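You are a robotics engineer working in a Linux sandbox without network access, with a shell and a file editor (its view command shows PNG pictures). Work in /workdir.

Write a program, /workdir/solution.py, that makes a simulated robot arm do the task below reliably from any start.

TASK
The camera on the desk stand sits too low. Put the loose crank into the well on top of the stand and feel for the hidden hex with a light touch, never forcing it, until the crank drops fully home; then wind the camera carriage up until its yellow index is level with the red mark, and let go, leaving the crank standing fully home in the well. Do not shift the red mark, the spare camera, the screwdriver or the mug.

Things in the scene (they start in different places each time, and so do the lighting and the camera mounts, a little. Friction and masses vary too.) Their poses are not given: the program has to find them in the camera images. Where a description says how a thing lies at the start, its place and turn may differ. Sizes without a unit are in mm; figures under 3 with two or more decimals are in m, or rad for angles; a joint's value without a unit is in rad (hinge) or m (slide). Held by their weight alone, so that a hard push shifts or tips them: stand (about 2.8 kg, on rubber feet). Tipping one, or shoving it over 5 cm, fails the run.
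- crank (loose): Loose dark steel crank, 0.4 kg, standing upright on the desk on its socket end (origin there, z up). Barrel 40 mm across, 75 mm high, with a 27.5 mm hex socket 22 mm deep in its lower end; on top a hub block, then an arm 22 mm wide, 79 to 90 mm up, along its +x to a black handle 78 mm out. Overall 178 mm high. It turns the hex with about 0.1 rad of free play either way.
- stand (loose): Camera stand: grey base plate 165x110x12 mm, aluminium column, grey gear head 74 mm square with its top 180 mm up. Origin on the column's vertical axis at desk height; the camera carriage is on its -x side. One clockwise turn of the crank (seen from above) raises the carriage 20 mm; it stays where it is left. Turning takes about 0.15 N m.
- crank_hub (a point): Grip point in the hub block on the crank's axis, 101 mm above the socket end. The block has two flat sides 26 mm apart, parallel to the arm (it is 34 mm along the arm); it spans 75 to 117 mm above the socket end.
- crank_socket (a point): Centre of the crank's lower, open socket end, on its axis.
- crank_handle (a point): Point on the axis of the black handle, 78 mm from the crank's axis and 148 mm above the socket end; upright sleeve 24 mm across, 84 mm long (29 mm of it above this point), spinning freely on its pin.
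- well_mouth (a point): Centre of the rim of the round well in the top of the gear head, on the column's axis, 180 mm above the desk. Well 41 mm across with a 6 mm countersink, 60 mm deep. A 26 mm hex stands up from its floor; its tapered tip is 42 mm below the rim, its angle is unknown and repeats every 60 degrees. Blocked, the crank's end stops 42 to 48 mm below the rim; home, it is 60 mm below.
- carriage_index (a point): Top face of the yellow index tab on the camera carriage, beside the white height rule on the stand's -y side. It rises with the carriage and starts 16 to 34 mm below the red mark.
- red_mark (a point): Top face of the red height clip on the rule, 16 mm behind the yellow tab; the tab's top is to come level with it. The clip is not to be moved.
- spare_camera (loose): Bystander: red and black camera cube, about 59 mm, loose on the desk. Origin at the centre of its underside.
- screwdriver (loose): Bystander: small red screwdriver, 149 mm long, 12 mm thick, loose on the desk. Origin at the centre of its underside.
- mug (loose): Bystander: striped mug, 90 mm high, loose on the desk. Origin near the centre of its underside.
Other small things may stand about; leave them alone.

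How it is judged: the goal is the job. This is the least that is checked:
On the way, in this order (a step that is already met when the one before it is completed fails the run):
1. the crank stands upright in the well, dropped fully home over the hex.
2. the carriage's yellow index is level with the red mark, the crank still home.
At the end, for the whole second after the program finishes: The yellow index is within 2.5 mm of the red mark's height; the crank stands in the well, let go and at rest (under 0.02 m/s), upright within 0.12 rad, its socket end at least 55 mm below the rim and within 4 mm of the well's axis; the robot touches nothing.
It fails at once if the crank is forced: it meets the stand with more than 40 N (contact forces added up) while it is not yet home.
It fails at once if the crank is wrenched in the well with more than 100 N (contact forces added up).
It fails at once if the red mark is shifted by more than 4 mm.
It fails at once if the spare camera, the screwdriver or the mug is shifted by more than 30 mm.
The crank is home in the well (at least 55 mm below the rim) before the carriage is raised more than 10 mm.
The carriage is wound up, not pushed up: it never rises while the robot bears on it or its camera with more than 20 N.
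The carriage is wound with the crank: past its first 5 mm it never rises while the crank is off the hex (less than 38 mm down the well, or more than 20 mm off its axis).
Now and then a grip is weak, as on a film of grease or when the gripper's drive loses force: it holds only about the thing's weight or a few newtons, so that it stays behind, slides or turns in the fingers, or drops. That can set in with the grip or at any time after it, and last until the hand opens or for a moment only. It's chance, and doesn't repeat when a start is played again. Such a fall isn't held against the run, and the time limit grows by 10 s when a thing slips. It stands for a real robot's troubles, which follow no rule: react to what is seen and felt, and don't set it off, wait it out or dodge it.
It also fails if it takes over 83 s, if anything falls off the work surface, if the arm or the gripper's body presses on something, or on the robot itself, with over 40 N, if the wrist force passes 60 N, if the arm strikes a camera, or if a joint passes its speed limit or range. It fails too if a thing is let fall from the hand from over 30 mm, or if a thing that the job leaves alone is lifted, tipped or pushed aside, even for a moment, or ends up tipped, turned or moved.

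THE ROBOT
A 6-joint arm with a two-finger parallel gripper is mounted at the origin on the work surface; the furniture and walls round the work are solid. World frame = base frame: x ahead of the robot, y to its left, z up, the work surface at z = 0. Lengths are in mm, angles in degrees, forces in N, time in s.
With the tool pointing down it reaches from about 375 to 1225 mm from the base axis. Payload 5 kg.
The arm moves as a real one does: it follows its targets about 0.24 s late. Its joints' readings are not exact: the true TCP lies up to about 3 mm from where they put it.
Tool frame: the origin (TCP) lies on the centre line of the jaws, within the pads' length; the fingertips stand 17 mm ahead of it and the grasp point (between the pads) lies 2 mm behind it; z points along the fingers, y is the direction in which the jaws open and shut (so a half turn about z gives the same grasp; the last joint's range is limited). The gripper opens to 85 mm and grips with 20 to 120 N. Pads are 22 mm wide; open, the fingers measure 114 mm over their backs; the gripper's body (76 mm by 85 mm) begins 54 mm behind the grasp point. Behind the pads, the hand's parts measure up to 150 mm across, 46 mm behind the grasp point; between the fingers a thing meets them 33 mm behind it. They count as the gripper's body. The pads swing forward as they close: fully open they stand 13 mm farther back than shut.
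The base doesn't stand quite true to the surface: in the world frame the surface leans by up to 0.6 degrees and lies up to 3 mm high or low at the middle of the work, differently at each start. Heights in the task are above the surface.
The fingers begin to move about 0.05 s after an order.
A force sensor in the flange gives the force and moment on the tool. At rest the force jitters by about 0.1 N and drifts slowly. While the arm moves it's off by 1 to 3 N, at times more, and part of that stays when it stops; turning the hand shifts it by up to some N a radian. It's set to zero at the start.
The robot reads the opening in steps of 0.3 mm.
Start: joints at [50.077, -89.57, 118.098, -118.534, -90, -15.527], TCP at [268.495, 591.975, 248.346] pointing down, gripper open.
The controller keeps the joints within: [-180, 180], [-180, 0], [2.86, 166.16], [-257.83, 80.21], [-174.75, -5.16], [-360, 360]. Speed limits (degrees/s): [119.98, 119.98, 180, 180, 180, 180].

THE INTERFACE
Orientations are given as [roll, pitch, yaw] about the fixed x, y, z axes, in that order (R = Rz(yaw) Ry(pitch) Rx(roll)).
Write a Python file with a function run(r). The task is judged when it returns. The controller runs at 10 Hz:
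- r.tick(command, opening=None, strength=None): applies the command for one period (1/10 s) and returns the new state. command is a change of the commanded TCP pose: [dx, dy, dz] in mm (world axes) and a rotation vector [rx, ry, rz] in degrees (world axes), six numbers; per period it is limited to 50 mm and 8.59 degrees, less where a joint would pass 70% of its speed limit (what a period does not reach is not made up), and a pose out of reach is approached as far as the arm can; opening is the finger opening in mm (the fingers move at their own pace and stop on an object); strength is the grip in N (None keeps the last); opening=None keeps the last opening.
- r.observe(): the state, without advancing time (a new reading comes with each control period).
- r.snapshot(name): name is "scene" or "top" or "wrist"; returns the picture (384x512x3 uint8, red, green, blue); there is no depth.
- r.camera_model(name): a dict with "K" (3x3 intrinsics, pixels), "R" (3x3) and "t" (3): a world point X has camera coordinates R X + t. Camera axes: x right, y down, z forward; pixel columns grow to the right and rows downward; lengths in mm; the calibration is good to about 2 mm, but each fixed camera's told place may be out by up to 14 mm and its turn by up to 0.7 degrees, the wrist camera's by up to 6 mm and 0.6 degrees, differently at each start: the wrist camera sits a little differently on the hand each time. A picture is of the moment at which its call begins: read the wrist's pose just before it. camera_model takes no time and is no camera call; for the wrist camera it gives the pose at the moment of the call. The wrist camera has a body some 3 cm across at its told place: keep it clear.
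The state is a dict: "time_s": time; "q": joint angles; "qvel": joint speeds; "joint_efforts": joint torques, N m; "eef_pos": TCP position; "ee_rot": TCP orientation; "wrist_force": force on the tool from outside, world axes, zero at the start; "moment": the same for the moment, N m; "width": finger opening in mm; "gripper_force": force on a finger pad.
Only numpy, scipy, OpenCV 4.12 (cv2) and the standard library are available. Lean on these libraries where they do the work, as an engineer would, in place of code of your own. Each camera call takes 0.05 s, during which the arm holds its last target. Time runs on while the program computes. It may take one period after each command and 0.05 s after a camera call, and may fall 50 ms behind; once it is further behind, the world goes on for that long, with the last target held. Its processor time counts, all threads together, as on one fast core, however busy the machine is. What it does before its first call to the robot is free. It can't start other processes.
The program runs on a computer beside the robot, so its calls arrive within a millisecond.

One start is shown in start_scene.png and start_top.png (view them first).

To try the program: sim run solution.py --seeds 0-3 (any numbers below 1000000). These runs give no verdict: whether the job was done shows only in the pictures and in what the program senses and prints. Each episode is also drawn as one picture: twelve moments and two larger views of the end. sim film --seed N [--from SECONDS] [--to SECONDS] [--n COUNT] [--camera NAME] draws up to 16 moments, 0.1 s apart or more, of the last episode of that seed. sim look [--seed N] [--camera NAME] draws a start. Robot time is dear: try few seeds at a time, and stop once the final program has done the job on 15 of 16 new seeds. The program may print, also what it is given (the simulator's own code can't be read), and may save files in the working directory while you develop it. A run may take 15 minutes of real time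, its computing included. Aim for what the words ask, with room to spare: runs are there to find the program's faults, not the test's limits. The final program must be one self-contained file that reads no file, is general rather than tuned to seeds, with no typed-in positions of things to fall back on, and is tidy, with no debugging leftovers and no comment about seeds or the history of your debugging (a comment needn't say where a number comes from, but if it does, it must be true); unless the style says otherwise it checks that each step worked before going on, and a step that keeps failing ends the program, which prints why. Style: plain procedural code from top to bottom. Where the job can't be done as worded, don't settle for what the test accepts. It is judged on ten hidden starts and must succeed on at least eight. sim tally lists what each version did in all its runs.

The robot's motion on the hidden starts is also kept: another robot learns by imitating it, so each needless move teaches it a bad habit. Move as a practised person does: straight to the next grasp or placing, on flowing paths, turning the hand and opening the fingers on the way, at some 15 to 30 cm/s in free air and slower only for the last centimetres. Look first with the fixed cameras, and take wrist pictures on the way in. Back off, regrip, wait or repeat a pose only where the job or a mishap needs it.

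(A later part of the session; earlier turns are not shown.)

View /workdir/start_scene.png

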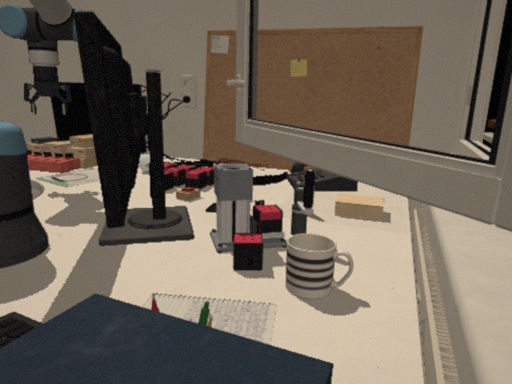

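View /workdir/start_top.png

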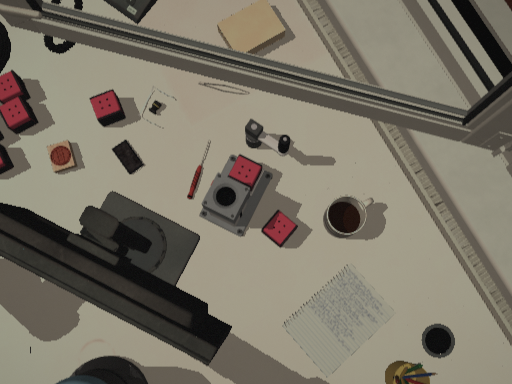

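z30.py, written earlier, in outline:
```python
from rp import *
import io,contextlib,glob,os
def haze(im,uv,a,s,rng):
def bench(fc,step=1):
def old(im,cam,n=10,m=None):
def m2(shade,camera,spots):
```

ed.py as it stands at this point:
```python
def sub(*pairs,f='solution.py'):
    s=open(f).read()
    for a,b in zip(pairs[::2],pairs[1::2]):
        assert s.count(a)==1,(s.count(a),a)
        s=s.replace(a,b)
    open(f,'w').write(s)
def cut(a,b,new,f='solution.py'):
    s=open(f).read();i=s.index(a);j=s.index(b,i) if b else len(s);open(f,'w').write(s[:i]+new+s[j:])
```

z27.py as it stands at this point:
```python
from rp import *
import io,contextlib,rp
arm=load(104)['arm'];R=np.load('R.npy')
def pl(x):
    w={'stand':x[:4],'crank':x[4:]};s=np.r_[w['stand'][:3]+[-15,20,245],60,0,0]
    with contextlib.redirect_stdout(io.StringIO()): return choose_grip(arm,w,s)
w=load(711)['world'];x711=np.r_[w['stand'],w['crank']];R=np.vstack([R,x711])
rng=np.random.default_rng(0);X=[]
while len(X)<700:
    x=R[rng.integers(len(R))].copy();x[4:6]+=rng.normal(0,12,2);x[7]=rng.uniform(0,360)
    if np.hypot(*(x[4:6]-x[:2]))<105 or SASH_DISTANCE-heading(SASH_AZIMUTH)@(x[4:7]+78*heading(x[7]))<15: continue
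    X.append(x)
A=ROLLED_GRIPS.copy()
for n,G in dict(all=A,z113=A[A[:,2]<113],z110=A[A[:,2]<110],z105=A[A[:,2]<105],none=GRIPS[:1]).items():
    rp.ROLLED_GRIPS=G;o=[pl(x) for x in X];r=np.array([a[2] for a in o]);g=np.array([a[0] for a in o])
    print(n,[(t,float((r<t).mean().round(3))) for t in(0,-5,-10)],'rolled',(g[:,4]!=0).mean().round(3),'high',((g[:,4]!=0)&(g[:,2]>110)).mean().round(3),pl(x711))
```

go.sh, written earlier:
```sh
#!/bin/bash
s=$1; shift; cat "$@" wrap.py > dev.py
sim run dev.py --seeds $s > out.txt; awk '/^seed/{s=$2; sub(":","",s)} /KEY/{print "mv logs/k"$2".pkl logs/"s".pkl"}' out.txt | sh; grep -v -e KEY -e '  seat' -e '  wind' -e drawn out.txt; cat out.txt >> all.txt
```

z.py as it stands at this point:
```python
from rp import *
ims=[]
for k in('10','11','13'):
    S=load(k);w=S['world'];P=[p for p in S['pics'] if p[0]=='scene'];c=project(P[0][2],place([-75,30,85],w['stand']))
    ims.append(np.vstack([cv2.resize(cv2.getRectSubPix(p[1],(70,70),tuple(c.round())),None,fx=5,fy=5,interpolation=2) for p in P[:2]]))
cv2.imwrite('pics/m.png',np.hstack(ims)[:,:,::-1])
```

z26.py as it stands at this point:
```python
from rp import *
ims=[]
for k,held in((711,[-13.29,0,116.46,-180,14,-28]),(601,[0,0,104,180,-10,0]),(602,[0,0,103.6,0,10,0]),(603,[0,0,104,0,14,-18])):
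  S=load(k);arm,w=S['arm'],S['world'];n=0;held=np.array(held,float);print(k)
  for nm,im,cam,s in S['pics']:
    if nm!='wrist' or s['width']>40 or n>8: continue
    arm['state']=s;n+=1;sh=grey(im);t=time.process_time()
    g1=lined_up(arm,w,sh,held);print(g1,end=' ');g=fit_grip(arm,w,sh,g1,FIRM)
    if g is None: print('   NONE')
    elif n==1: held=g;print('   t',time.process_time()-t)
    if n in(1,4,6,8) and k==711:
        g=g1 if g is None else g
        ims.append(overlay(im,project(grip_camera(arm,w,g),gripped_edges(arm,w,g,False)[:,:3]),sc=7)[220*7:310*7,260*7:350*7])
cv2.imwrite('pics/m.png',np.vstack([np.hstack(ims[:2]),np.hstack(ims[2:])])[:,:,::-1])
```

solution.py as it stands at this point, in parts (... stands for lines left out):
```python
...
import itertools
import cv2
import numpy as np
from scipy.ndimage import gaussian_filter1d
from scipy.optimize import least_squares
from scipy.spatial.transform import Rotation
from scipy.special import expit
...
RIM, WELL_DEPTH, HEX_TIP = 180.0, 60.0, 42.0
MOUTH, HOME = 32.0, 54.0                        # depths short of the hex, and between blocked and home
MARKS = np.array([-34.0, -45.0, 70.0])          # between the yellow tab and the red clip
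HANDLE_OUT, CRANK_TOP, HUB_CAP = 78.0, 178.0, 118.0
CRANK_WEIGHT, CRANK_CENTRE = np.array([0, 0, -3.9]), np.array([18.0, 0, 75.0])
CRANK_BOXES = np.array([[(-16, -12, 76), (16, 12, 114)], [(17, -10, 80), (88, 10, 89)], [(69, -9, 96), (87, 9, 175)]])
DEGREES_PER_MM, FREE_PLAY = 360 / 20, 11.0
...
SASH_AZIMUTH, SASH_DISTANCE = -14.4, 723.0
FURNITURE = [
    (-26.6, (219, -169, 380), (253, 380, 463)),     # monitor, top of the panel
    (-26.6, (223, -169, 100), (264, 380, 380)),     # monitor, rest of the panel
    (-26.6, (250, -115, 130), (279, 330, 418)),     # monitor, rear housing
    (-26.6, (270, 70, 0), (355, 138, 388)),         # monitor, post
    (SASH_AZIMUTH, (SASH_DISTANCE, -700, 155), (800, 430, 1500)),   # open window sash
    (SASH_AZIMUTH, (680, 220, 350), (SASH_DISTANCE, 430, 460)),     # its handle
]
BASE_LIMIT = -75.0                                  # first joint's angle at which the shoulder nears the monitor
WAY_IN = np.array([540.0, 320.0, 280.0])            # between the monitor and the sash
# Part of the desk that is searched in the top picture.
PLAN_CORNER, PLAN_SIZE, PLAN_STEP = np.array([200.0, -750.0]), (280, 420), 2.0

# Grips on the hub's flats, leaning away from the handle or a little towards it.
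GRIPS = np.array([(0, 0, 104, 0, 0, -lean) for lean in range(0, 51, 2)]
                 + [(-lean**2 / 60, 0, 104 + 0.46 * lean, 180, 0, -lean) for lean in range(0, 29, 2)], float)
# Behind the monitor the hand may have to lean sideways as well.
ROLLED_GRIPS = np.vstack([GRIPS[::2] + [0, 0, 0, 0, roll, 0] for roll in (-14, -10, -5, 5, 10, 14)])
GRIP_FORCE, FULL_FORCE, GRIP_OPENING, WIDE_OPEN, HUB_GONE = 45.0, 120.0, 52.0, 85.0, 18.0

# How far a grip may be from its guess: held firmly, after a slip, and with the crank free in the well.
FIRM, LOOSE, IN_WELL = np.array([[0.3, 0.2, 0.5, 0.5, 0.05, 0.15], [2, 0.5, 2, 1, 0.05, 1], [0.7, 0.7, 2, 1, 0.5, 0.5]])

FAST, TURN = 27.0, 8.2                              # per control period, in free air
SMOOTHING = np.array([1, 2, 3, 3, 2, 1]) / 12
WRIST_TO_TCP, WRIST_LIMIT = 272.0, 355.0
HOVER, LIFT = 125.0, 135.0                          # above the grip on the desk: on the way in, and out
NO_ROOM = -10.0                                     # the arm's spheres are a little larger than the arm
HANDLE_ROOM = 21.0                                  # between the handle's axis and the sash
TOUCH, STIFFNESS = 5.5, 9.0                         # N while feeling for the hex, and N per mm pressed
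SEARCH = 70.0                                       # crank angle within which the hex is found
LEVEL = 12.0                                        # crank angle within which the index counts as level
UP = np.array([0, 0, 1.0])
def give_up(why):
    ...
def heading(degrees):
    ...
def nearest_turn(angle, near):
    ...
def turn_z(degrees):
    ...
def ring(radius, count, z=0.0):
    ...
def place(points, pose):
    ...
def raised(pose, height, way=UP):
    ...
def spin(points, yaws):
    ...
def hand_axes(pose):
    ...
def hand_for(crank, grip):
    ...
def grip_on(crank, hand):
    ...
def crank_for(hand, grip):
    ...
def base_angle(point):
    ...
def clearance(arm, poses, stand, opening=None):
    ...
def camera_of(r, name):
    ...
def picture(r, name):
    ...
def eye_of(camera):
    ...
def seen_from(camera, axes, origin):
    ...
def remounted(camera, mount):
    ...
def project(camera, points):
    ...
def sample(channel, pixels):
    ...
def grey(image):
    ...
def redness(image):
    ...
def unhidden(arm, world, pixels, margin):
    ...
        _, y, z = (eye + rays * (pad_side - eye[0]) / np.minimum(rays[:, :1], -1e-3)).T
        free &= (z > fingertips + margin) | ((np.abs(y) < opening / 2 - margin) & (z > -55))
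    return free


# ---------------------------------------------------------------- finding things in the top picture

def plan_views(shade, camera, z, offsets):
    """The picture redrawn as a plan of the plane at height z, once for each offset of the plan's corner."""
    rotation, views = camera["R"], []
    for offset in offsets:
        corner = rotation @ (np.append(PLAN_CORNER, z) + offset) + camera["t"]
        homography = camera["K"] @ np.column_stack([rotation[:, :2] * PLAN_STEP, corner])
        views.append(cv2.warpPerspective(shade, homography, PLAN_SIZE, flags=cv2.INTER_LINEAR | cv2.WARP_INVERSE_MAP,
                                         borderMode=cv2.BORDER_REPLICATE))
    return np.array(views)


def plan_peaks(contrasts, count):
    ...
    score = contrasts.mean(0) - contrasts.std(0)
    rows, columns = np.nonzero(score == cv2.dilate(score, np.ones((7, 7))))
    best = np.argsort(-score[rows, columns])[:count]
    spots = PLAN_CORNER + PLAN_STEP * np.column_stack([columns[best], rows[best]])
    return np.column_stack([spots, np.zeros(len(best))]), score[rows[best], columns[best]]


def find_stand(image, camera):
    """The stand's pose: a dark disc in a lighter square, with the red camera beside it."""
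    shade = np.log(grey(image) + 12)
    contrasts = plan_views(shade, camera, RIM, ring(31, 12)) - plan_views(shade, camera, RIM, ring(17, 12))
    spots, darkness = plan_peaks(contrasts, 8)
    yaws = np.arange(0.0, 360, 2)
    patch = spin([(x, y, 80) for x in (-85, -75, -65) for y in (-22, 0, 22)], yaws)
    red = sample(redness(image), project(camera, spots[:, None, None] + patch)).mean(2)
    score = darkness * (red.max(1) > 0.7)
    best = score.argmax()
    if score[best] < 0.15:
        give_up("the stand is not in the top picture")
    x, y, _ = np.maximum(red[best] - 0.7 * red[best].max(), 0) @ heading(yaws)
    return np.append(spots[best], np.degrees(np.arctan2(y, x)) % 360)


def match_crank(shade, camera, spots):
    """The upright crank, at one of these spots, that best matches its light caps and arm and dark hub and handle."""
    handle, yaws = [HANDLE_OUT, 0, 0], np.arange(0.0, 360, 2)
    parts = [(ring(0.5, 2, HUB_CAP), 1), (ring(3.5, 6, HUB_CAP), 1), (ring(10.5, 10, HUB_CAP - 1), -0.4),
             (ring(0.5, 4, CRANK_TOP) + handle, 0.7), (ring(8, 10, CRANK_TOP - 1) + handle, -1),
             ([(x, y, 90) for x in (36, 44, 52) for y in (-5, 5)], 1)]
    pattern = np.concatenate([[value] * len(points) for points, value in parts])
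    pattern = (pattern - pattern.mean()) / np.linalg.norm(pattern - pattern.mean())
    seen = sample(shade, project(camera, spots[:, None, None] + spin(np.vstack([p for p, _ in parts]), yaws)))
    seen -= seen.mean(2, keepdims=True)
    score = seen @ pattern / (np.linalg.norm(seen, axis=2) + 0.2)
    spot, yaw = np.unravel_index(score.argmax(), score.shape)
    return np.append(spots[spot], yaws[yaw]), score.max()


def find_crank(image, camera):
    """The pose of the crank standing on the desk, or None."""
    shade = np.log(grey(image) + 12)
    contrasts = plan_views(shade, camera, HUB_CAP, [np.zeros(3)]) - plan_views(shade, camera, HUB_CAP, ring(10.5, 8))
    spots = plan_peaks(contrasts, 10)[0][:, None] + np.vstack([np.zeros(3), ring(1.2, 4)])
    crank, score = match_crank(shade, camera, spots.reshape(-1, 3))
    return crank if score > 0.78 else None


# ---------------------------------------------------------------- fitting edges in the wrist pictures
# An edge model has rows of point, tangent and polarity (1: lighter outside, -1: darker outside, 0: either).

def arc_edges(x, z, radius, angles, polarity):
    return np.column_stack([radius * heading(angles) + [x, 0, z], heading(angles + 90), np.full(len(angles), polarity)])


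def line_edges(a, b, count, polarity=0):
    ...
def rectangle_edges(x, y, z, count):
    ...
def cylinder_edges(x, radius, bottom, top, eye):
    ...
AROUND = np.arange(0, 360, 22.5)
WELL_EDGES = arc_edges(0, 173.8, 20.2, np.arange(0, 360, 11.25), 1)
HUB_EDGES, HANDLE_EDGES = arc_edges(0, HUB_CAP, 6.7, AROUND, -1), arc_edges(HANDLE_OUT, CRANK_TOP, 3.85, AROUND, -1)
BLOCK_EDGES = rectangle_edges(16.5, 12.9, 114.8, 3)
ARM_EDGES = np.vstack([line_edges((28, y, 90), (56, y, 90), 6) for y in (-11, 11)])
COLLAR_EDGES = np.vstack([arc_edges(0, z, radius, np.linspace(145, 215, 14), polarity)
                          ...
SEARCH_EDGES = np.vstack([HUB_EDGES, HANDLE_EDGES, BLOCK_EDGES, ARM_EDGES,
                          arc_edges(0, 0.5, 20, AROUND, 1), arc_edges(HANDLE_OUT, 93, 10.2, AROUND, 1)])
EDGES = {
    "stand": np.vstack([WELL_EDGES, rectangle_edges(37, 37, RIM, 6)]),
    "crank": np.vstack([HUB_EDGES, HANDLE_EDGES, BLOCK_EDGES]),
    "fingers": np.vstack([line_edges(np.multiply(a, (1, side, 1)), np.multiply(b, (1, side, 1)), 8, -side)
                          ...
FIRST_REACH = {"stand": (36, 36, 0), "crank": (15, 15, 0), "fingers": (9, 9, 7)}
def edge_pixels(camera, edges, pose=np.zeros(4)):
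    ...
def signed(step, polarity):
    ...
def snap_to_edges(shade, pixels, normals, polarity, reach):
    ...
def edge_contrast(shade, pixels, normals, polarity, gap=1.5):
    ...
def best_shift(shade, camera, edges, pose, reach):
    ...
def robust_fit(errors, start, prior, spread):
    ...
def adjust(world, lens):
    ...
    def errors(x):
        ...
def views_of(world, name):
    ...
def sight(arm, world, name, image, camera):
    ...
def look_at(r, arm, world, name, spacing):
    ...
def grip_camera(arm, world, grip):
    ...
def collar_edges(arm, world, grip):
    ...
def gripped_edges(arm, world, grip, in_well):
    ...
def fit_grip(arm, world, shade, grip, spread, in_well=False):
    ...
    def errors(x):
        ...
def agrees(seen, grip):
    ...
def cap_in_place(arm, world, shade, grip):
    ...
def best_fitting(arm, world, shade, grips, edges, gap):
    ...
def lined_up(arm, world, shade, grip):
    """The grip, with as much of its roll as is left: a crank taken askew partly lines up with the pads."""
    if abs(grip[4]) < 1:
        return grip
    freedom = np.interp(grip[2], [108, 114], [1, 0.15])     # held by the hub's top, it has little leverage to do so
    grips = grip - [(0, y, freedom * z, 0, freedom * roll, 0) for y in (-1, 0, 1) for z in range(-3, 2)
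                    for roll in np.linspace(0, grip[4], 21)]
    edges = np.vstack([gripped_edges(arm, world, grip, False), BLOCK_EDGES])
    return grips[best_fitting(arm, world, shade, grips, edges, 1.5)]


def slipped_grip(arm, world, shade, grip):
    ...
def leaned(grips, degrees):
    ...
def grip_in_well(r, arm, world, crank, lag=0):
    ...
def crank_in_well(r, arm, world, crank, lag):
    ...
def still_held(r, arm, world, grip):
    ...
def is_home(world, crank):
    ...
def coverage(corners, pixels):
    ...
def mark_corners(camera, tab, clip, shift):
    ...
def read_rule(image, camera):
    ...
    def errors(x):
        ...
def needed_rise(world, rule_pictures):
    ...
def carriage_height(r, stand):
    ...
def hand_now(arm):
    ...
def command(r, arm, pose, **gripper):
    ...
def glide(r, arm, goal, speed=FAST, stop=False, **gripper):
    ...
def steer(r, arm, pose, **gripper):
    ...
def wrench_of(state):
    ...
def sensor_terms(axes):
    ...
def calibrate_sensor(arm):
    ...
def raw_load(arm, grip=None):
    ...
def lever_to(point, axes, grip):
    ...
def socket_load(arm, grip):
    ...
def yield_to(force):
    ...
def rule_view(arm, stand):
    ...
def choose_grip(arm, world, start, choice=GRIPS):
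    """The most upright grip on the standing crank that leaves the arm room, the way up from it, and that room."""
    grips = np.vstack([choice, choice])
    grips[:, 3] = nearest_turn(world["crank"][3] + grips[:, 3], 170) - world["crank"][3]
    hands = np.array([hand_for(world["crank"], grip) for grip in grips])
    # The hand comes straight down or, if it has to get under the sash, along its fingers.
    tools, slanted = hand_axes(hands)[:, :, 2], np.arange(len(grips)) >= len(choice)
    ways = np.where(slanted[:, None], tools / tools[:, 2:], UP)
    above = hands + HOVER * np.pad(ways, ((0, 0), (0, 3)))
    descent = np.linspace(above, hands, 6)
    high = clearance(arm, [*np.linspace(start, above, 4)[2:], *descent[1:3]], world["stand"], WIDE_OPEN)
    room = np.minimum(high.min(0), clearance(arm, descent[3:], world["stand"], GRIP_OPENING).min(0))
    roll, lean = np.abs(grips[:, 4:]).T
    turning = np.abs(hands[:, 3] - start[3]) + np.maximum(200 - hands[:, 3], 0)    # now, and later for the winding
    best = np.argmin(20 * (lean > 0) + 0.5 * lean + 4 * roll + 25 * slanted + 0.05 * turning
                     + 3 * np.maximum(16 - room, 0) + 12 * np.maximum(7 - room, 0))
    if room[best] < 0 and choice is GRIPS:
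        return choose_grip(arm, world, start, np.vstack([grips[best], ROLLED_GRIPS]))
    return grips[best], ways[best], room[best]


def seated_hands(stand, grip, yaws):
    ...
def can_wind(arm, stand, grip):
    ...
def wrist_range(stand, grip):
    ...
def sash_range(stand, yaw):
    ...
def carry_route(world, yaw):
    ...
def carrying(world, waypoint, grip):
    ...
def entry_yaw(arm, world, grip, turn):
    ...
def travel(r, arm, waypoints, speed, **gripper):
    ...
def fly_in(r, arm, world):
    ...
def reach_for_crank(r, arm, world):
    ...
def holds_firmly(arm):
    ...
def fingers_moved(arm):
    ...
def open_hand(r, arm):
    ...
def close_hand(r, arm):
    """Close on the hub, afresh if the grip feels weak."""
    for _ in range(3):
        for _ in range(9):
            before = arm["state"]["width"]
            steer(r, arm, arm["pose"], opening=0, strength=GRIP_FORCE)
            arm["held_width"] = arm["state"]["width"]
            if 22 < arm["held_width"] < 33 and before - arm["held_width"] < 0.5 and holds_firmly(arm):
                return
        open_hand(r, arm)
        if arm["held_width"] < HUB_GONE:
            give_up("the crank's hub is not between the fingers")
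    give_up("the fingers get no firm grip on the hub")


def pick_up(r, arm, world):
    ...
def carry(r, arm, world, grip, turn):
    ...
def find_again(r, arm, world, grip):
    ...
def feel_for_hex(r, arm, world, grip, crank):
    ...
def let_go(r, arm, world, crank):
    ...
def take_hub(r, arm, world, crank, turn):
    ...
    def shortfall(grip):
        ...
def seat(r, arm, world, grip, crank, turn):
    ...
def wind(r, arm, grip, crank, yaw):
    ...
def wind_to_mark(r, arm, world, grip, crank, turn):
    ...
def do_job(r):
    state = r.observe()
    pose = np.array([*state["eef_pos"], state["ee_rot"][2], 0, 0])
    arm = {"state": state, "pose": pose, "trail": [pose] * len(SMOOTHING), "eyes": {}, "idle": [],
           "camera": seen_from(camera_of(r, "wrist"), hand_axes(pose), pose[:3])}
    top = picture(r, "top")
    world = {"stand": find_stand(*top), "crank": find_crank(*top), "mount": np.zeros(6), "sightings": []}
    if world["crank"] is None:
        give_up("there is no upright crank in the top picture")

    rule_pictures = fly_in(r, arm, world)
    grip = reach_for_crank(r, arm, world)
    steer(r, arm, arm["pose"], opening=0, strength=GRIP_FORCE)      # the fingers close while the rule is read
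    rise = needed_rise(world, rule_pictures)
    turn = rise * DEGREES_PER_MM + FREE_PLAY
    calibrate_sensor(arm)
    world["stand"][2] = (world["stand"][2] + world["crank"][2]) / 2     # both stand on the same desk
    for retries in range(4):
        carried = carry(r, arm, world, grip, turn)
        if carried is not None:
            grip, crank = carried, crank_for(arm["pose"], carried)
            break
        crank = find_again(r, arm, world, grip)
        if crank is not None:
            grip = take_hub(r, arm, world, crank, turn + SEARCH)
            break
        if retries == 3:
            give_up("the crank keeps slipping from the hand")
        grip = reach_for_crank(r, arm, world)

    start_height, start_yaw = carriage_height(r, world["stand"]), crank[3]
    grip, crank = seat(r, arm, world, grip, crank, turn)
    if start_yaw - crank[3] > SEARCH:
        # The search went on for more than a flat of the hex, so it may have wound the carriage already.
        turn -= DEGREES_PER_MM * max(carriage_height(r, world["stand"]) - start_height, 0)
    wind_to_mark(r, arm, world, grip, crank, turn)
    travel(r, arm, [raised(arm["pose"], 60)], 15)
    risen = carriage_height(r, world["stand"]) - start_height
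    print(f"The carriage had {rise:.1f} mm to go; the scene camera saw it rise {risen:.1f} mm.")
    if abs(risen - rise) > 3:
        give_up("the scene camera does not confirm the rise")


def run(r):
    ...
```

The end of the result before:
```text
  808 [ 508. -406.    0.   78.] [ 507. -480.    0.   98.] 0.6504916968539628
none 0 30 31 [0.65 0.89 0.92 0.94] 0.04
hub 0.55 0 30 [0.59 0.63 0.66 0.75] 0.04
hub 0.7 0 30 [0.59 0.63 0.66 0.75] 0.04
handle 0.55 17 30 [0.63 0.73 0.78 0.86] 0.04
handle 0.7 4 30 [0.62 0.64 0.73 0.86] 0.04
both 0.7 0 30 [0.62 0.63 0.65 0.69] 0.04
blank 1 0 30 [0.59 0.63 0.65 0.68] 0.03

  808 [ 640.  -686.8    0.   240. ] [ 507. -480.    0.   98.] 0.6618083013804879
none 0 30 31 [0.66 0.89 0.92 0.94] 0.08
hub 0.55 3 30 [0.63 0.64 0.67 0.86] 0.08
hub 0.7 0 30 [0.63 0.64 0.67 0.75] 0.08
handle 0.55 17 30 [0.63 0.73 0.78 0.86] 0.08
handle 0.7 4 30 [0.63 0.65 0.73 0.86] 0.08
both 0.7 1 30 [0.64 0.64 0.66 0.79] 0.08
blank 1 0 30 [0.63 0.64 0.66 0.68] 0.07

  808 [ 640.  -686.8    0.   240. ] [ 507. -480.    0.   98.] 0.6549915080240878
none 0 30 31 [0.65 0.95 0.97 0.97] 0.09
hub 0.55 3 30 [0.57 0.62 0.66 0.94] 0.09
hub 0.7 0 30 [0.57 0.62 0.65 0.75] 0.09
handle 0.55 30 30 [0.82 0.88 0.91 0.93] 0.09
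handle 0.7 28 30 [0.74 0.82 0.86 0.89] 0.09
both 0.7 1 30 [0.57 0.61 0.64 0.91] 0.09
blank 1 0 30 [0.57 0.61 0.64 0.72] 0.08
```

```bash
cd /workdir && cat > z31.py <<'E'
import z30
from z30 import *
z30.EPS=.05
def cap_map(shade,cam,z,radius,e):
    con=plan_views(shade,cam,z,[np.zeros(3)])-plan_views(shade,cam,z,ring(radius,8))
    return (con.mean(0)-con.std(0))/(np.abs(con).mean(0)+e)
def new(im,cam,e=.15,n=12):
    shade=np.log(grey(im)+12);k=round(HANDLE_OUT/PLAN_STEP)
    circle=cv2.circle(np.zeros((2*k+1,2*k+1),np.uint8),(k,k),k,1)
    sc=cap_map(shade,cam,HUB_CAP,10.5,e)+cv2.dilate(cap_map(shade,cam,CRANK_TOP,7.5,e),circle)
    sp=plan_peaks(sc[None],n)[0][:,None]+np.vstack([np.zeros(3),ring(1.2,4)])
    return m2(shade,cam,sp.reshape(-1,3))
for e,n in((.15,12),(.06,25)): bench(lambda i,c:new(i,c,e,n));print()
rng=np.random.default_rng(0)
for name,pt in(('well',(0,0,180)),('cam',(-75,0,80))):
  for a in(.45,.6,.7):
    ok=0
    for k,im,cam,c,st in T:
        try:p=find_stand(haze(im,project(cam,place([pt],st))[0],a,20,rng),cam);ok+=np.hypot(*(p-st)[:2])<5 and abs(nearest_turn(p[3]-st[3],0))<6
        except RuntimeError:pass
    print(name,a,ok,len(T))
E
python z31.py
```

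```text
  808 [ 506.  -479.2    0.    96. ] [ 507. -480.    0.   98.] 0.9090195616449386
none 0 31 31 [0.91 0.94 0.97 0.97] 0.05
hub 0.55 30 30 [0.9  0.92 0.93 0.94] 0.06
hub 0.7 30 30 [0.88 0.89 0.91 0.93] 0.05
handle 0.55 30 30 [0.82 0.88 0.91 0.93] 0.05
handle 0.7 27 30 [0.73 0.81 0.86 0.9 ] 0.05
both 0.7 30 30 [0.85 0.88 0.91 0.92] 0.05
blank 1 0 30 [0.57 0.6  0.63 0.72] 0.04

  808 [ 506.  -479.2    0.    96. ] [ 507. -480.    0.   98.] 0.9090195616449386
none 0 31 31 [0.91 0.94 0.97 0.97] 0.07
hub 0.55 30 30 [0.9  0.92 0.93 0.94] 0.07
hub 0.7 30 30 [0.88 0.9  0.92 0.93] 0.07
handle 0.55 30 30 [0.82 0.88 0.91 0.93] 0.07
handle 0.7 27 30 [0.73 0.83 0.86 0.9 ] 0.07
both 0.7 30 30 [0.85 0.88 0.91 0.92] 0.07
blank 1 0 30 [0.58 0.6  0.65 0.74] 0.06

well 0.45 24 31
well 0.6 19 31
well 0.7 9 31
cam 0.45 31 31
cam 0.6 29 31
cam 0.7 0 31
```

```bash
cd /workdir && python - <<'E'
from ed import *
f='devsol.py'
cut('def plan_views','def find_stand','''def plan_view(shade, camera, z, offset):
    """The picture redrawn as a plan of the plane at height z, with the plan's corner moved by the offset."""
    corner = camera["R"] @ (np.append(PLAN_CORNER, z) + offset) + camera["t"]
    homography = camera["K"] @ np.column_stack([camera["R"][:, :2] * PLAN_STEP, corner])
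    return cv2.warpPerspective(shade, homography, PLAN_SIZE, flags=cv2.INTER_LINEAR | cv2.WARP_INVERSE_MAP,
                               borderMode=cv2.BORDER_REPLICATE)


def disc_map(shade, camera, z, light, dark):
    """For each place in the plan, how evenly one radius is lighter than the other, however faint the contrast."""
    contrasts = np.array([plan_view(shade, camera, z, light * way) - plan_view(shade, camera, z, dark * way)
                          for way in ring(1, 10)])
    return (contrasts.mean(0) - contrasts.std(0)) / (np.abs(contrasts).mean(0) + 0.12)


def plan_peaks(score, count):
    """The places on the desk with the highest scores, and those scores."""
    rows, columns = np.nonzero(score == cv2.dilate(score, np.ones((7, 7))))
    best = np.argsort(-score[rows, columns])[:count]
    spots = PLAN_CORNER + PLAN_STEP * np.column_stack([columns[best], rows[best]])
    return np.column_stack([spots, np.zeros(len(best))]), score[rows[best], columns[best]]


''',f=f)
cut('def find_stand','# ---------------------------------------------------------------- fitting edges','''def find_stand(image, camera):
    """The stand's pose: a dark disc in a lighter square, with the red camera beside it."""
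    shade = np.log(grey(image) + 12)
    spots, roundness = plan_peaks(disc_map(shade, camera, RIM, 29, 17), 12)
    yaws = np.arange(0.0, 360, 2)
    patch = spin([(x, y, 80) for x in (-85, -75, -65) for y in (-22, 0, 22)], yaws)
    red = sample(redness(image), project(camera, spots[:, None, None] + patch)).mean(2)
    score = roundness * np.minimum(red.max(1) / 0.7, 1)
    best = score.argmax()
    print("stand score", score[best])  # DEV
    if score[best] < 0.2:
        give_up("the stand is not in the top picture")
    x, y, _ = np.maximum(red[best] - 0.7 * red[best].max(), 0) @ heading(yaws)
    return np.append(spots[best], np.degrees(np.arctan2(y, x)) % 360)


def correlation(seen, pattern):
    seen, pattern = seen - seen.mean(-1, keepdims=True), pattern - pattern.mean()
    return seen @ pattern / np.linalg.norm(pattern) / (np.linalg.norm(seen, axis=-1) + 0.05)


def find_crank(image, camera):
    """The pose of the crank standing on the desk: light caps on a dark hub and handle, and a light arm between."""
    shade, reach = np.log(grey(image) + 12), round(HANDLE_OUT / PLAN_STEP)
    circle = cv2.circle(np.zeros((2 * reach + 1, 2 * reach + 1), np.uint8), (reach, reach), reach, 1)
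    caps = disc_map(shade, camera, HUB_CAP, 0, 10.5) + cv2.dilate(disc_map(shade, camera, CRANK_TOP, 0, 7.5), circle)
    spots = (plan_peaks(caps, 12)[0][:, None] + np.vstack([np.zeros(3), ring(1.2, 4)])).reshape(-1, 3)
    handle, yaws = [HANDLE_OUT, 0, 0], np.arange(0.0, 360, 2)
    parts = [(ring(0.5, 2, HUB_CAP), 1), (ring(4.2, 6, HUB_CAP), 1), (ring(10.5, 10, HUB_CAP - 1), -0.4),
             (ring(0.5, 4, CRANK_TOP) + handle, 0.7), (ring(7.5, 10, CRANK_TOP - 1) + handle, -1),
             ([(x, y, 90) for x in (36, 44, 52) for y in (-5, 5)], 1)]
    pattern = np.concatenate([[value] * len(points) for points, value in parts])
    seen = sample(shade, project(camera, spots[:, None, None] + spin(np.vstack([p for p, _ in parts]), yaws)))
    # Hub and handle are also matched on their own, as a smear on the lens may wash out one of them.
    score = np.mean([correlation(seen[..., part], pattern[part]) for part in np.s_[:18, 18:32, 18:, :]], 0)
    spot, yaw = np.unravel_index(score.argmax(), score.shape)
    print("crank score", score.max())  # DEV
    if score.max() < 0.76:
        give_up("there is no upright crank in the top picture")
    return np.append(spots[spot], yaws[yaw])


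''',f=f)
sub('''    if world["crank"] is None:
        give_up("there is no upright crank in the top picture")
''','',f=f)
E
cat > z31.py <<'E'
from z30 import *
def run1(f,im,cam):
    o=io.StringIO()
    with contextlib.redirect_stdout(o):
        try:p=f(im,cam)
        except RuntimeError:p=np.zeros(4)
    return p,float(o.getvalue().split()[-1])
bench(lambda i,c:run1(find_crank,i,c))
rng=np.random.default_rng(0)
for name,pt in(('well',(0,0,180)),('side',(20,20,180)),('cam',(-75,0,80))):
  for a in(0,.45,.6,.7,1):
    ok=0;sc=[];e=[];t=time.process_time()
    for k,im,cam,c,st in T:
        uv=project(cam,place([pt],st))[0];h=haze(im,uv,a,20,rng)
        if a==1:cv2.circle(h,tuple(uv.astype(int).tolist()),32,np.median(im,(0,1)).tolist(),-1)
        p,q=run1(find_stand,h,cam);ok+=np.hypot(*(p-st)[:2])<5 and abs(nearest_turn(p[3]-st[3],0))<6;sc.append(q)
    print(name,a,ok,len(T),np.percentile(sc,[0,10,50,100]),round((time.process_time()-t)/31,2))
E
python z31.py
```

```text
  808 [ 506.  -479.2    0.    96. ] [ 507. -480.    0.   98.] 0.9090195616449386
none 0 31 31 [0.91 0.94 0.97 0.97] 0.06
hub 0.55 30 30 [0.9  0.92 0.93 0.94] 0.06
hub 0.7 30 30 [0.88 0.9  0.91 0.92] 0.06
handle 0.55 30 30 [0.82 0.88 0.91 0.93] 0.06
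handle 0.7 26 30 [0.73 0.83 0.86 0.9 ] 0.06
both 0.7 30 30 [0.85 0.88 0.91 0.92] 0.06
blank 1 0 30 [0.6  0.67 0.72 0.75] 0.05
well 0 31 31 [0.73 0.78 0.82 0.89] 0.03
well 0.45 31 31 [0.64 0.68 0.73 0.79] 0.03
well 0.6 29 31 [0.54 0.58 0.68 0.74] 0.03
well 0.7 25 31 [0.45 0.52 0.62 0.72] 0.03
well 1 0 31 [0.14 0.27 0.45 0.72] 0.03
side 0 31 31 [0.73 0.78 0.82 0.89] 0.03
side 0.45 28 31 [0.63 0.65 0.69 0.74] 0.03
side 0.6 25 31 [0.56 0.58 0.62 0.72] 0.03
side 0.7 22 31 [0.49 0.51 0.56 0.72] 0.03
side 1 0 31 [0.14 0.29 0.48 0.72] 0.03
cam 0 31 31 [0.73 0.78 0.82 0.89] 0.03
cam 0.45 31 31 [0.71 0.72 0.76 0.82] 0.03
cam 0.6 31 31 [0.65 0.69 0.73 0.79] 0.03
cam 0.7 25 31 [0.52 0.55 0.64 0.73] 0.03
cam 1 0 31 [0.04 0.14 0.41 0.72] 0.03
```

```bash
cd /workdir && cat > z32.py <<'E'
from z30 import *
ims=[]
for k,im,cam,c,st in T:
    shade=np.log(grey(im)+12);spots,ro=plan_peaks(disc_map(shade,cam,RIM,29,17),12);yaws=np.arange(0.,360,2)
    patch=spin([(x,y,80) for x in(-85,-75,-65) for y in(-22,0,22)],yaws)
    red=sample(redness(im),project(cam,spots[:,None,None]+patch)).mean(2).max(1);sc=ro*np.minimum(red/.7,1)
    true=np.linalg.norm(spots-st[:3],axis=1)<8;j=(sc*~true).argmax();i=true.argmax()
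    if sc[j]>.45:
        print(k,ro[i].round(2),red[i].round(2),'|',spots[j],ro[j].round(2),red[j].round(2))
        u,v=project(cam,spots[j]+RIM*UP).astype(int);ims.append(cv2.resize(cv2.getRectSubPix(im,(100,100),(float(u),float(v))),(300,300)))
while len(ims)%5:ims.append(ims[0]*0)
cv2.imwrite('pics/m.png',np.vstack([np.hstack(ims[i:i+5]) for i in range(0,len(ims),5)])[:,:,::-1])
E
python z32.py
```

View /workdir/pics/m.png

```text
0 0.79 1.0 | [ 574. -122.    0.] 0.52 0.71
100 0.81 1.0 | [ 480. -366.    0.] 0.57 0.99
101 0.85 1.0 | [ 408. -252.    0.] 0.77 0.59
102 0.85 1.0 | [600. -16.   0.] 0.55 1.0
11 0.89 1.0 | [ 340. -276.    0.] 0.59 0.75
2 0.88 1.0 | [ 432. -340.    0.] 0.65 0.99
22 0.82 1.0 | [ 456. -298.    0.] 0.6 0.82
3 0.73 1.0 | [ 522. -186.    0.] 0.47 0.78
303 0.78 1.0 | [ 372. -416.    0.] 0.68 0.7
305 0.8 1.0 | [ 382. -406.    0.] 0.67 0.85
4 0.83 1.0 | [ 448. -378.    0.] 0.5 0.91
406 0.82 1.0 | [ 522. -248.    0.] 0.49 0.95
511 0.88 1.0 | [ 606. -334.    0.] 0.59 0.55
602 0.83 1.0 | [ 362. -396.    0.] 0.72 0.93
603 0.81 1.0 | [ 336. -320.    0.] 0.75 0.45
7 0.81 1.0 | [ 444. -272.    0.] 0.65 1.0
711 0.84 1.0 | [ 320. -294.    0.] 0.55 0.96
807 0.78 1.0 | [ 386. -278.    0.] 0.71 0.79
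```

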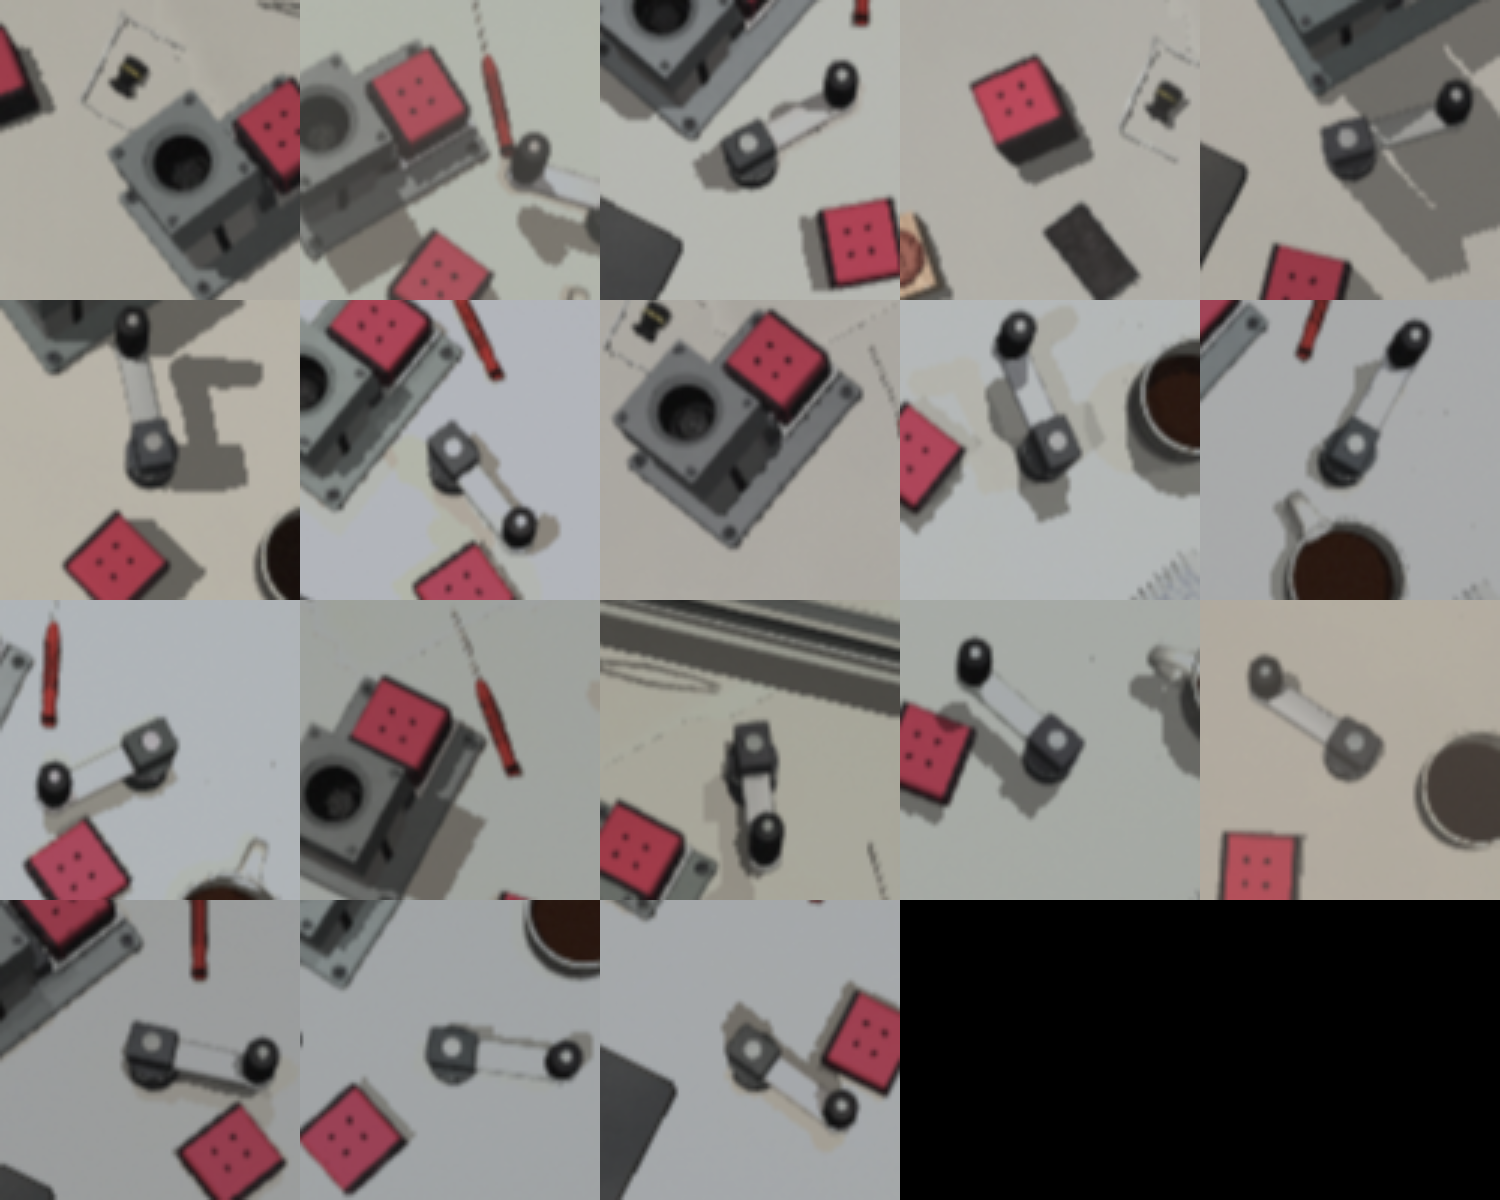

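```bash
cd /workdir && python - <<'E'
from ed import *
f='devsol.py'
sub('''def find_stand(image, camera):
    """The stand's pose: a dark disc in a lighter square, with the red camera beside it."""''',
'''def find_stand(image, camera, crank):
    """The stand's pose: a dark disc, away from the crank, in a grey block with the red camera beside it."""''',
'''    score = roundness * np.minimum(red.max(1) / 0.7, 1)
''','''    block, around = (sample(shade, project(camera, spots[:, None] + ring(radius, 24, RIM))) for radius in (31, 75))
    greyness = np.percentile(around, 85, 1) - np.percentile(block, 75, 1)
    score = (roundness * np.minimum(red.max(1) / 0.6, 1) * np.clip(greyness / 0.1, 0, 1)
             * (np.linalg.norm(spots - crank[:3], axis=1) > 60))
''',
'''    world = {"stand": find_stand(*top), "crank": find_crank(*top), "mount": np.zeros(6), "sightings": []}
''','''    crank = find_crank(*top)
    world = {"stand": find_stand(*top, crank), "crank": crank, "mount": np.zeros(6), "sightings": []}
''',
'''GRIPS[::2] + [0, 0, 0, 0, roll, 0] for roll in (-14, -10, -5, 5, 10, 14)])''','''GRIPS[::2] + [0, 0, 0, 0, roll, 0] for roll in range(-22, 23, 4)])''',
'''0.5 * lean + 4 * roll + 25''','''0.5 * lean + 0.35 * roll**2 + 25''',
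'''22 < arm["held_width"] < 33''','''22 < arm["held_width"] < 30 + 0.5 * abs(arm["pose"][4])''',
f=f)
E
sed -i 's/p,q=run1(find_stand,h,cam)/p,q=run1(lambda a,b:find_stand(a,b,c),h,cam)/; s/^bench/#bench/' z31.py; python z31.py; sed -i 's/^for n,G in dict.*/for n,G in dict(all=A,hi14=A[(A[:,2]<108)|(abs(A[:,4])<15)]).items():/; s/,pl(x711))/,"big",(abs(g[:,4])>15).mean().round(3),pl(x711))/' z27.py; python z27.py
```

```text
well 0 31 31 [0.73 0.78 0.82 0.89] 0.03
well 0.45 31 31 [0.64 0.68 0.73 0.79] 0.04
well 0.6 31 31 [0.54 0.58 0.68 0.74] 0.04
well 0.7 31 31 [0.45 0.52 0.61 0.69] 0.04
well 1 0 31 [0.03 0.04 0.06 0.4 ] 0.04
side 0 31 31 [0.73 0.78 0.82 0.89] 0.04
side 0.45 31 31 [0.63 0.65 0.69 0.74] 0.04
side 0.6 31 31 [0.56 0.58 0.62 0.67] 0.04
side 0.7 31 31 [0.49 0.51 0.56 0.61] 0.04
side 1 0 31 [0.03 0.04 0.06 0.4 ] 0.04
cam 0 31 31 [0.73 0.78 0.82 0.89] 0.03
cam 0.45 31 31 [0.71 0.72 0.76 0.82] 0.03
cam 0.6 31 31 [0.67 0.69 0.73 0.79] 0.03
cam 0.7 31 31 [0.6  0.65 0.71 0.77] 0.03
cam 1 0 31 [0.03 0.04 0.06 0.41] 0.03
all [(0, 0.019), (-5, 0.014), (-10, 0.013)] rolled 0.13 high 0.049 big 0.039 (array([ -13.07,    0.  ,  116.88, -180.  ,   14.  ,  -28.  ]), array([0., 0., 1.]), np.float64(13.028144469958846))
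hi14 [(0, 0.023), (-5, 0.016), (-10, 0.013)] rolled 0.13 high 0.046 big 0.031 (array([ -13.07,    0.  ,  116.88, -180.  ,   14.  ,  -28.  ]), array([0., 0., 1.]), np.float64(13.028144469958846))
```

```bash
cd /workdir && python - <<'E'
from ed import *
sub('''np.vstack([GRIPS[::2] + [0, 0, 0, 0, roll, 0] for roll in range(-22, 23, 4)])''','''np.array([grip + [0, 0, 0, 0, roll, 0] for grip in GRIPS[::2] for roll in range(-22, 23, 4)
                         if abs(roll) < 15 or grip[2] < 108])''','score[best] < 0.2:','score[best] < 0.3:',f='devsol.py')
E
./go.sh 807-808 devsol.py post.py; grep fit out.txt | head -14; ./go.sh 603 devsol.py; grep fit out.txt | head -4
```

```text
seed 807: ran (34.75 s, 0.05 s of it while the program computed)
  peaks (forces smoothed over 0.04 s; joint_speed as a share of its limit): {'wrist_N': 9.47, 'joint_speed': 0.57}
  printed:
    stand score 0.78131866
    grip [  0.   0. 104.   0. -18.   0.] [0. 0. 1.] 18 [ 395.2 -278.   104.   234.   -18.     0. ]
    grip [  0.   0. 104.   0. -18.   0.] [0. 0. 1.] 18 [ 395.2 -278.   104.   234.   -18.     0. ]
    grip [  0.   0. 104.   0. -22.   0.] [0. 0. 1.] 15 [ 379.01 -253.99  104.    234.    -22.      0.  ]
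    [ 0.43 -3.93 -0.79  0.28 -0.11 -0.09] [ 561.92 -144.      2.99  147.66] [ 378.71 -254.46    3.69  234.96] [3, 6, 1] [  0.   0. 104.   0. -22.   0.]
    27.0 27.3 27.2 27.3 27.3 room 29 entry 198 200 235 False
    room 50 entry 235 190 235 False
    let go 15.9 [ -0.23  -0.13 120.   234.96]
    let go 24.2 [  -0.1    -0.26  120.   -262.98]
    The carriage had 27.2 mm to go; the scene camera saw it rise 27.0 mm.
    done 25.4
    LEVEL [80.62 80.  ] -0.62
    LEVEL [80.56 80.23] -0.33
seed 808: ran (34.56 s, 0.06 s of it while the program computed)
  peaks (forces smoothed over 0.04 s; joint_speed as a share of its limit): {'wrist_N': 10.61, 'joint_speed': 0.45}
  printed:
    stand score 0.8023184
    grip [  0.   0. 104.   0.   0.   0.] [0. 0. 1.] 10 [ 506.  -479.2  104.    96.     0.     0. ]
    grip [  0.   0. 104.   0.   0.   0.] [0. 0. 1.] 10 [ 506.  -479.2  104.    96.     0.     0. ]
    [-4.33  3.14 -2.39 -0.14 -0.28 -0.42] [ 499.05 -243.64    2.68  142.92] [ 507.   -477.22    4.86   97.19] [3, 5, 1] [ -0.05   0.   103.64   0.     0.     0.  ]
    25.8 25.5 25.5 25.6 25.5 room 42 entry 151 142 97 True
    let go 24.4 [   0.05   -1.01  120.   -344.75]
    The carriage had 25.6 mm to go; the scene camera saw it rise 24.9 mm.
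    done 25.5583
    LEVEL [81.08 81.71] 0.64
2 run
    fit 8.30 [ -0.25   0.12 108.24  -0.26  -8.05  -0.23] 1.0 1.0 24.8 117
    fit 8.55 [ -0.16   0.38 108.45  -0.35  -8.1   -0.3 ] 1.0 1.0 24.8 117
    fit 8.80 [ -0.14   0.4  108.5   -0.34  -8.1   -0.31] 1.0 1.0 24.8 117
    fit 9.05 [ -0.21   0.39 108.51  -0.32  -8.04  -0.23] 1.0 1.0 24.8 117
    fit 9.30 [ -0.16   0.4  108.47  -0.4   -8.14  -0.29] 1.0 0.98 24.8 117
    fit 9.55 [ -0.16   0.36 108.46  -0.32  -8.09  -0.31] 1.0 1.0 24.8 117
    fit 9.90 [ -0.16   0.31 108.51  -0.28  -8.1   -0.32] 1.0 1.0 24.8 117
    fit 10.15 [  0.02   0.22 108.71  -0.48  -8.62  -0.5 ] 1.0 0.82 24.8 117
    fit 10.40 [ -0.17   0.24 108.58  -0.38  -8.32  -0.31] 1.0 0.8 24.8 117
    fit 10.65 [ -0.3    0.27 108.48  -0.39  -8.17  -0.22] 1.0 0.82 24.8 117
    fit 15.90 [ -0.39  -0.61 108.63  -0.39  -8.45  -0.57] 1.0 0.97 51.9 0
    fit 24.25 [  0.02  -0.17 104.91  -2.94  -0.94   0.06] 1.0 1.0 51.9 0
    fit 8.41 [ -0.1    0.1  103.62  -0.18  -0.07  -0.01] 1.0 0.92 25.3 44
    fit 8.76 [ -0.03   0.12 103.67  -0.21  -0.15  -0.09] 1.0 0.9 25.3 44
seed 603: ran (26.72 s, 0.07 s of it while the program computed)
  peaks (forces smoothed over 0.04 s; joint_speed as a share of its limit): {'wrist_N': 16.22, 'joint_speed': 0.45}
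  printed:
    stand score 0.81036144
    grip [  0.   0. 104.   0.  22.   0.] [0. 0. 1.] 16 [ 348.8 -324.   104.    56.    22.     0. ]
    grip [  0.   0. 104.   0.  22.   0.] [0. 0. 1.] 16 [ 348.8 -324.   104.    56.    22.     0. ]
    grip [  0.   0. 104.   0.  18.   0.] [0. 0. 1.] 11 [ 351.14 -347.72  104.     56.     18.      0.  ]
    [ 1.29 -3.12  3.06  0.42  0.09  0.27] [ 496.77 -139.02    0.89  135.63] [ 351.79 -347.69   -0.09   57.03] [3, 4, 1] [  0.   0. 104.   0.  18.   0.]
    21.6 21.5 21.6 21.6 21.4 room 33 entry 97 91 57 False
    room 33 entry 93 85 57 False
    let go 17.2 [  0.27  -0.03 120.    75.09]
    let go 24.2 [  -0.      0.45  120.   -320.57]
    The carriage had 21.6 mm to go; the scene camera saw it rise 21.0 mm.
1 run
    fit 8.12 [ -0.28  -0.11 109.27   0.05   9.13   0.03] 0.88 0.61 25.3 116
    fit 8.47 [ -1.09  -0.08 108.21  -0.04   9.3   -0.46] 1.0 0.98 25.3 116
    fit 8.72 [ -1.09  -0.08 108.27  -0.04   9.32  -0.48] 1.0 0.98 25.3 116
    fit 8.97 [ -1.12  -0.08 108.17  -0.06   9.31  -0.49] 1.0 0.98 25.3 116
```

```bash
cd /workdir && sed -i 's/for z in range(-3, 2)$/for z in range(-5, 2)/' devsol.py && sed -i 's/(603,\[0,0,104,0,14,-18\])/(603,[0,0,104,0,18,0]),(807,[0,0,104,0,-22,0])/; s/n>8/n>1/' z26.py && python z26.py; grep -v '# DEV' devsol.py > solution.py && awk 'length>120' solution.py; python -c "import solution"; md5sum solution.py; python - <<'E'
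import ast,re
s=open('/workdir/solution.py').read();t=ast.parse(s)
names=[n.name for n in t.body if isinstance(n,ast.FunctionDef)]+[x.id for n in t.body if isinstance(n,ast.Assign) for g in n.targets for x in ast.walk(g) if isinstance(x,ast.Name)]
print('unused',[n for n in names if len(re.findall(r'\b'+n+r'\b',s))<2]);print(len(s.splitlines()),re.findall(r'.*(?:seed|print).*',s))
E
```

```text
711
[ -13.29    1.    117.21 -180.     13.58  -28.  ] fit 7.95 [ -13.      1.14  116.75 -179.79   12.64  -27.62] 0.88 0.62 23.5 113
   t 0.01823363
[ -13.      1.14  116.6  -179.79   10.75  -27.62] fit 8.30 [ -12.98    1.16  116.21 -179.76   11.62  -27.3 ] 0.81 0.59 23.5 113
601
[  0.    0.  107.  180.   -2.5   0. ] fit 8.65 [  0.25   0.01 106.72 181.13  -2.27   0.06] 0.88 0.94 24.0 121
   t 0.019412020000000085
[  0.25   0.01 105.72 181.13  -2.27   0.06] fit 9.00 [  0.56   0.11 105.91 181.16  -2.23  -0.02] 1.0 0.97 24.0 121
602
[  0.    0.  104.6   0.    7.    0. ] fit 8.25 [  0.17   0.38 104.72   0.15   7.24  -0.31] 1.0 0.98 25.3 118
   t 0.016845199999999894
[  0.17   0.38 104.72   0.15   7.24  -0.31] fit 8.60 [  0.28   0.41 104.79   0.13   7.23  -0.42] 1.0 0.98 25.3 118
603
[  0.   0. 109.   0.   9.   0.] fit 8.12 [ -0.02  -0.11 109.82   0.02   9.17  -0.02] 0.88 0.7 25.3 116
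   t 0.01779527000000014
[ -0.02  -0.11 109.82   0.02   9.17  -0.02] fit 8.47 [ -1.06  -0.07 108.24  -0.04   9.3   -0.49] 1.0 0.98 25.3 116
807
[  0.    0.  108.    0.   -7.7   0. ] fit 8.30 [ -0.21   0.32 108.44  -0.32  -8.09  -0.27] 1.0 1.0 24.8 117
   t 0.016971499999999917
[ -0.21   0.32 108.44  -0.32  -8.09  -0.27] fit 8.55 [ -0.14   0.43 108.49  -0.37  -8.12  -0.33] 1.0 1.0 24.8 117
            if 22 < arm["held_width"] < 30 + 0.5 * abs(arm["pose"][4]) and before - arm["held_width"] < 0.5 and holds_firmly(arm):
c230819b475ae3166cb06bbffd50d3e7  solution.py
unused ['run']
1190 ['    print(f"The carriage had {rise:.1f} mm to go; the scene camera saw it rise {risen:.1f} mm.")', '        print("Stopped:", failure)']
Traceback (most recent call last):
  File "/workdir/z26.py", line 14, in <module>
    cv2.imwrite('pics/m.png',np.vstack([np.hstack(ims[:2]),np.hstack(ims[2:])])[:,:,::-1])
                                                           ~~~~~~~~~^^^^^^^^^
ValueError: need at least one array to concatenate
```

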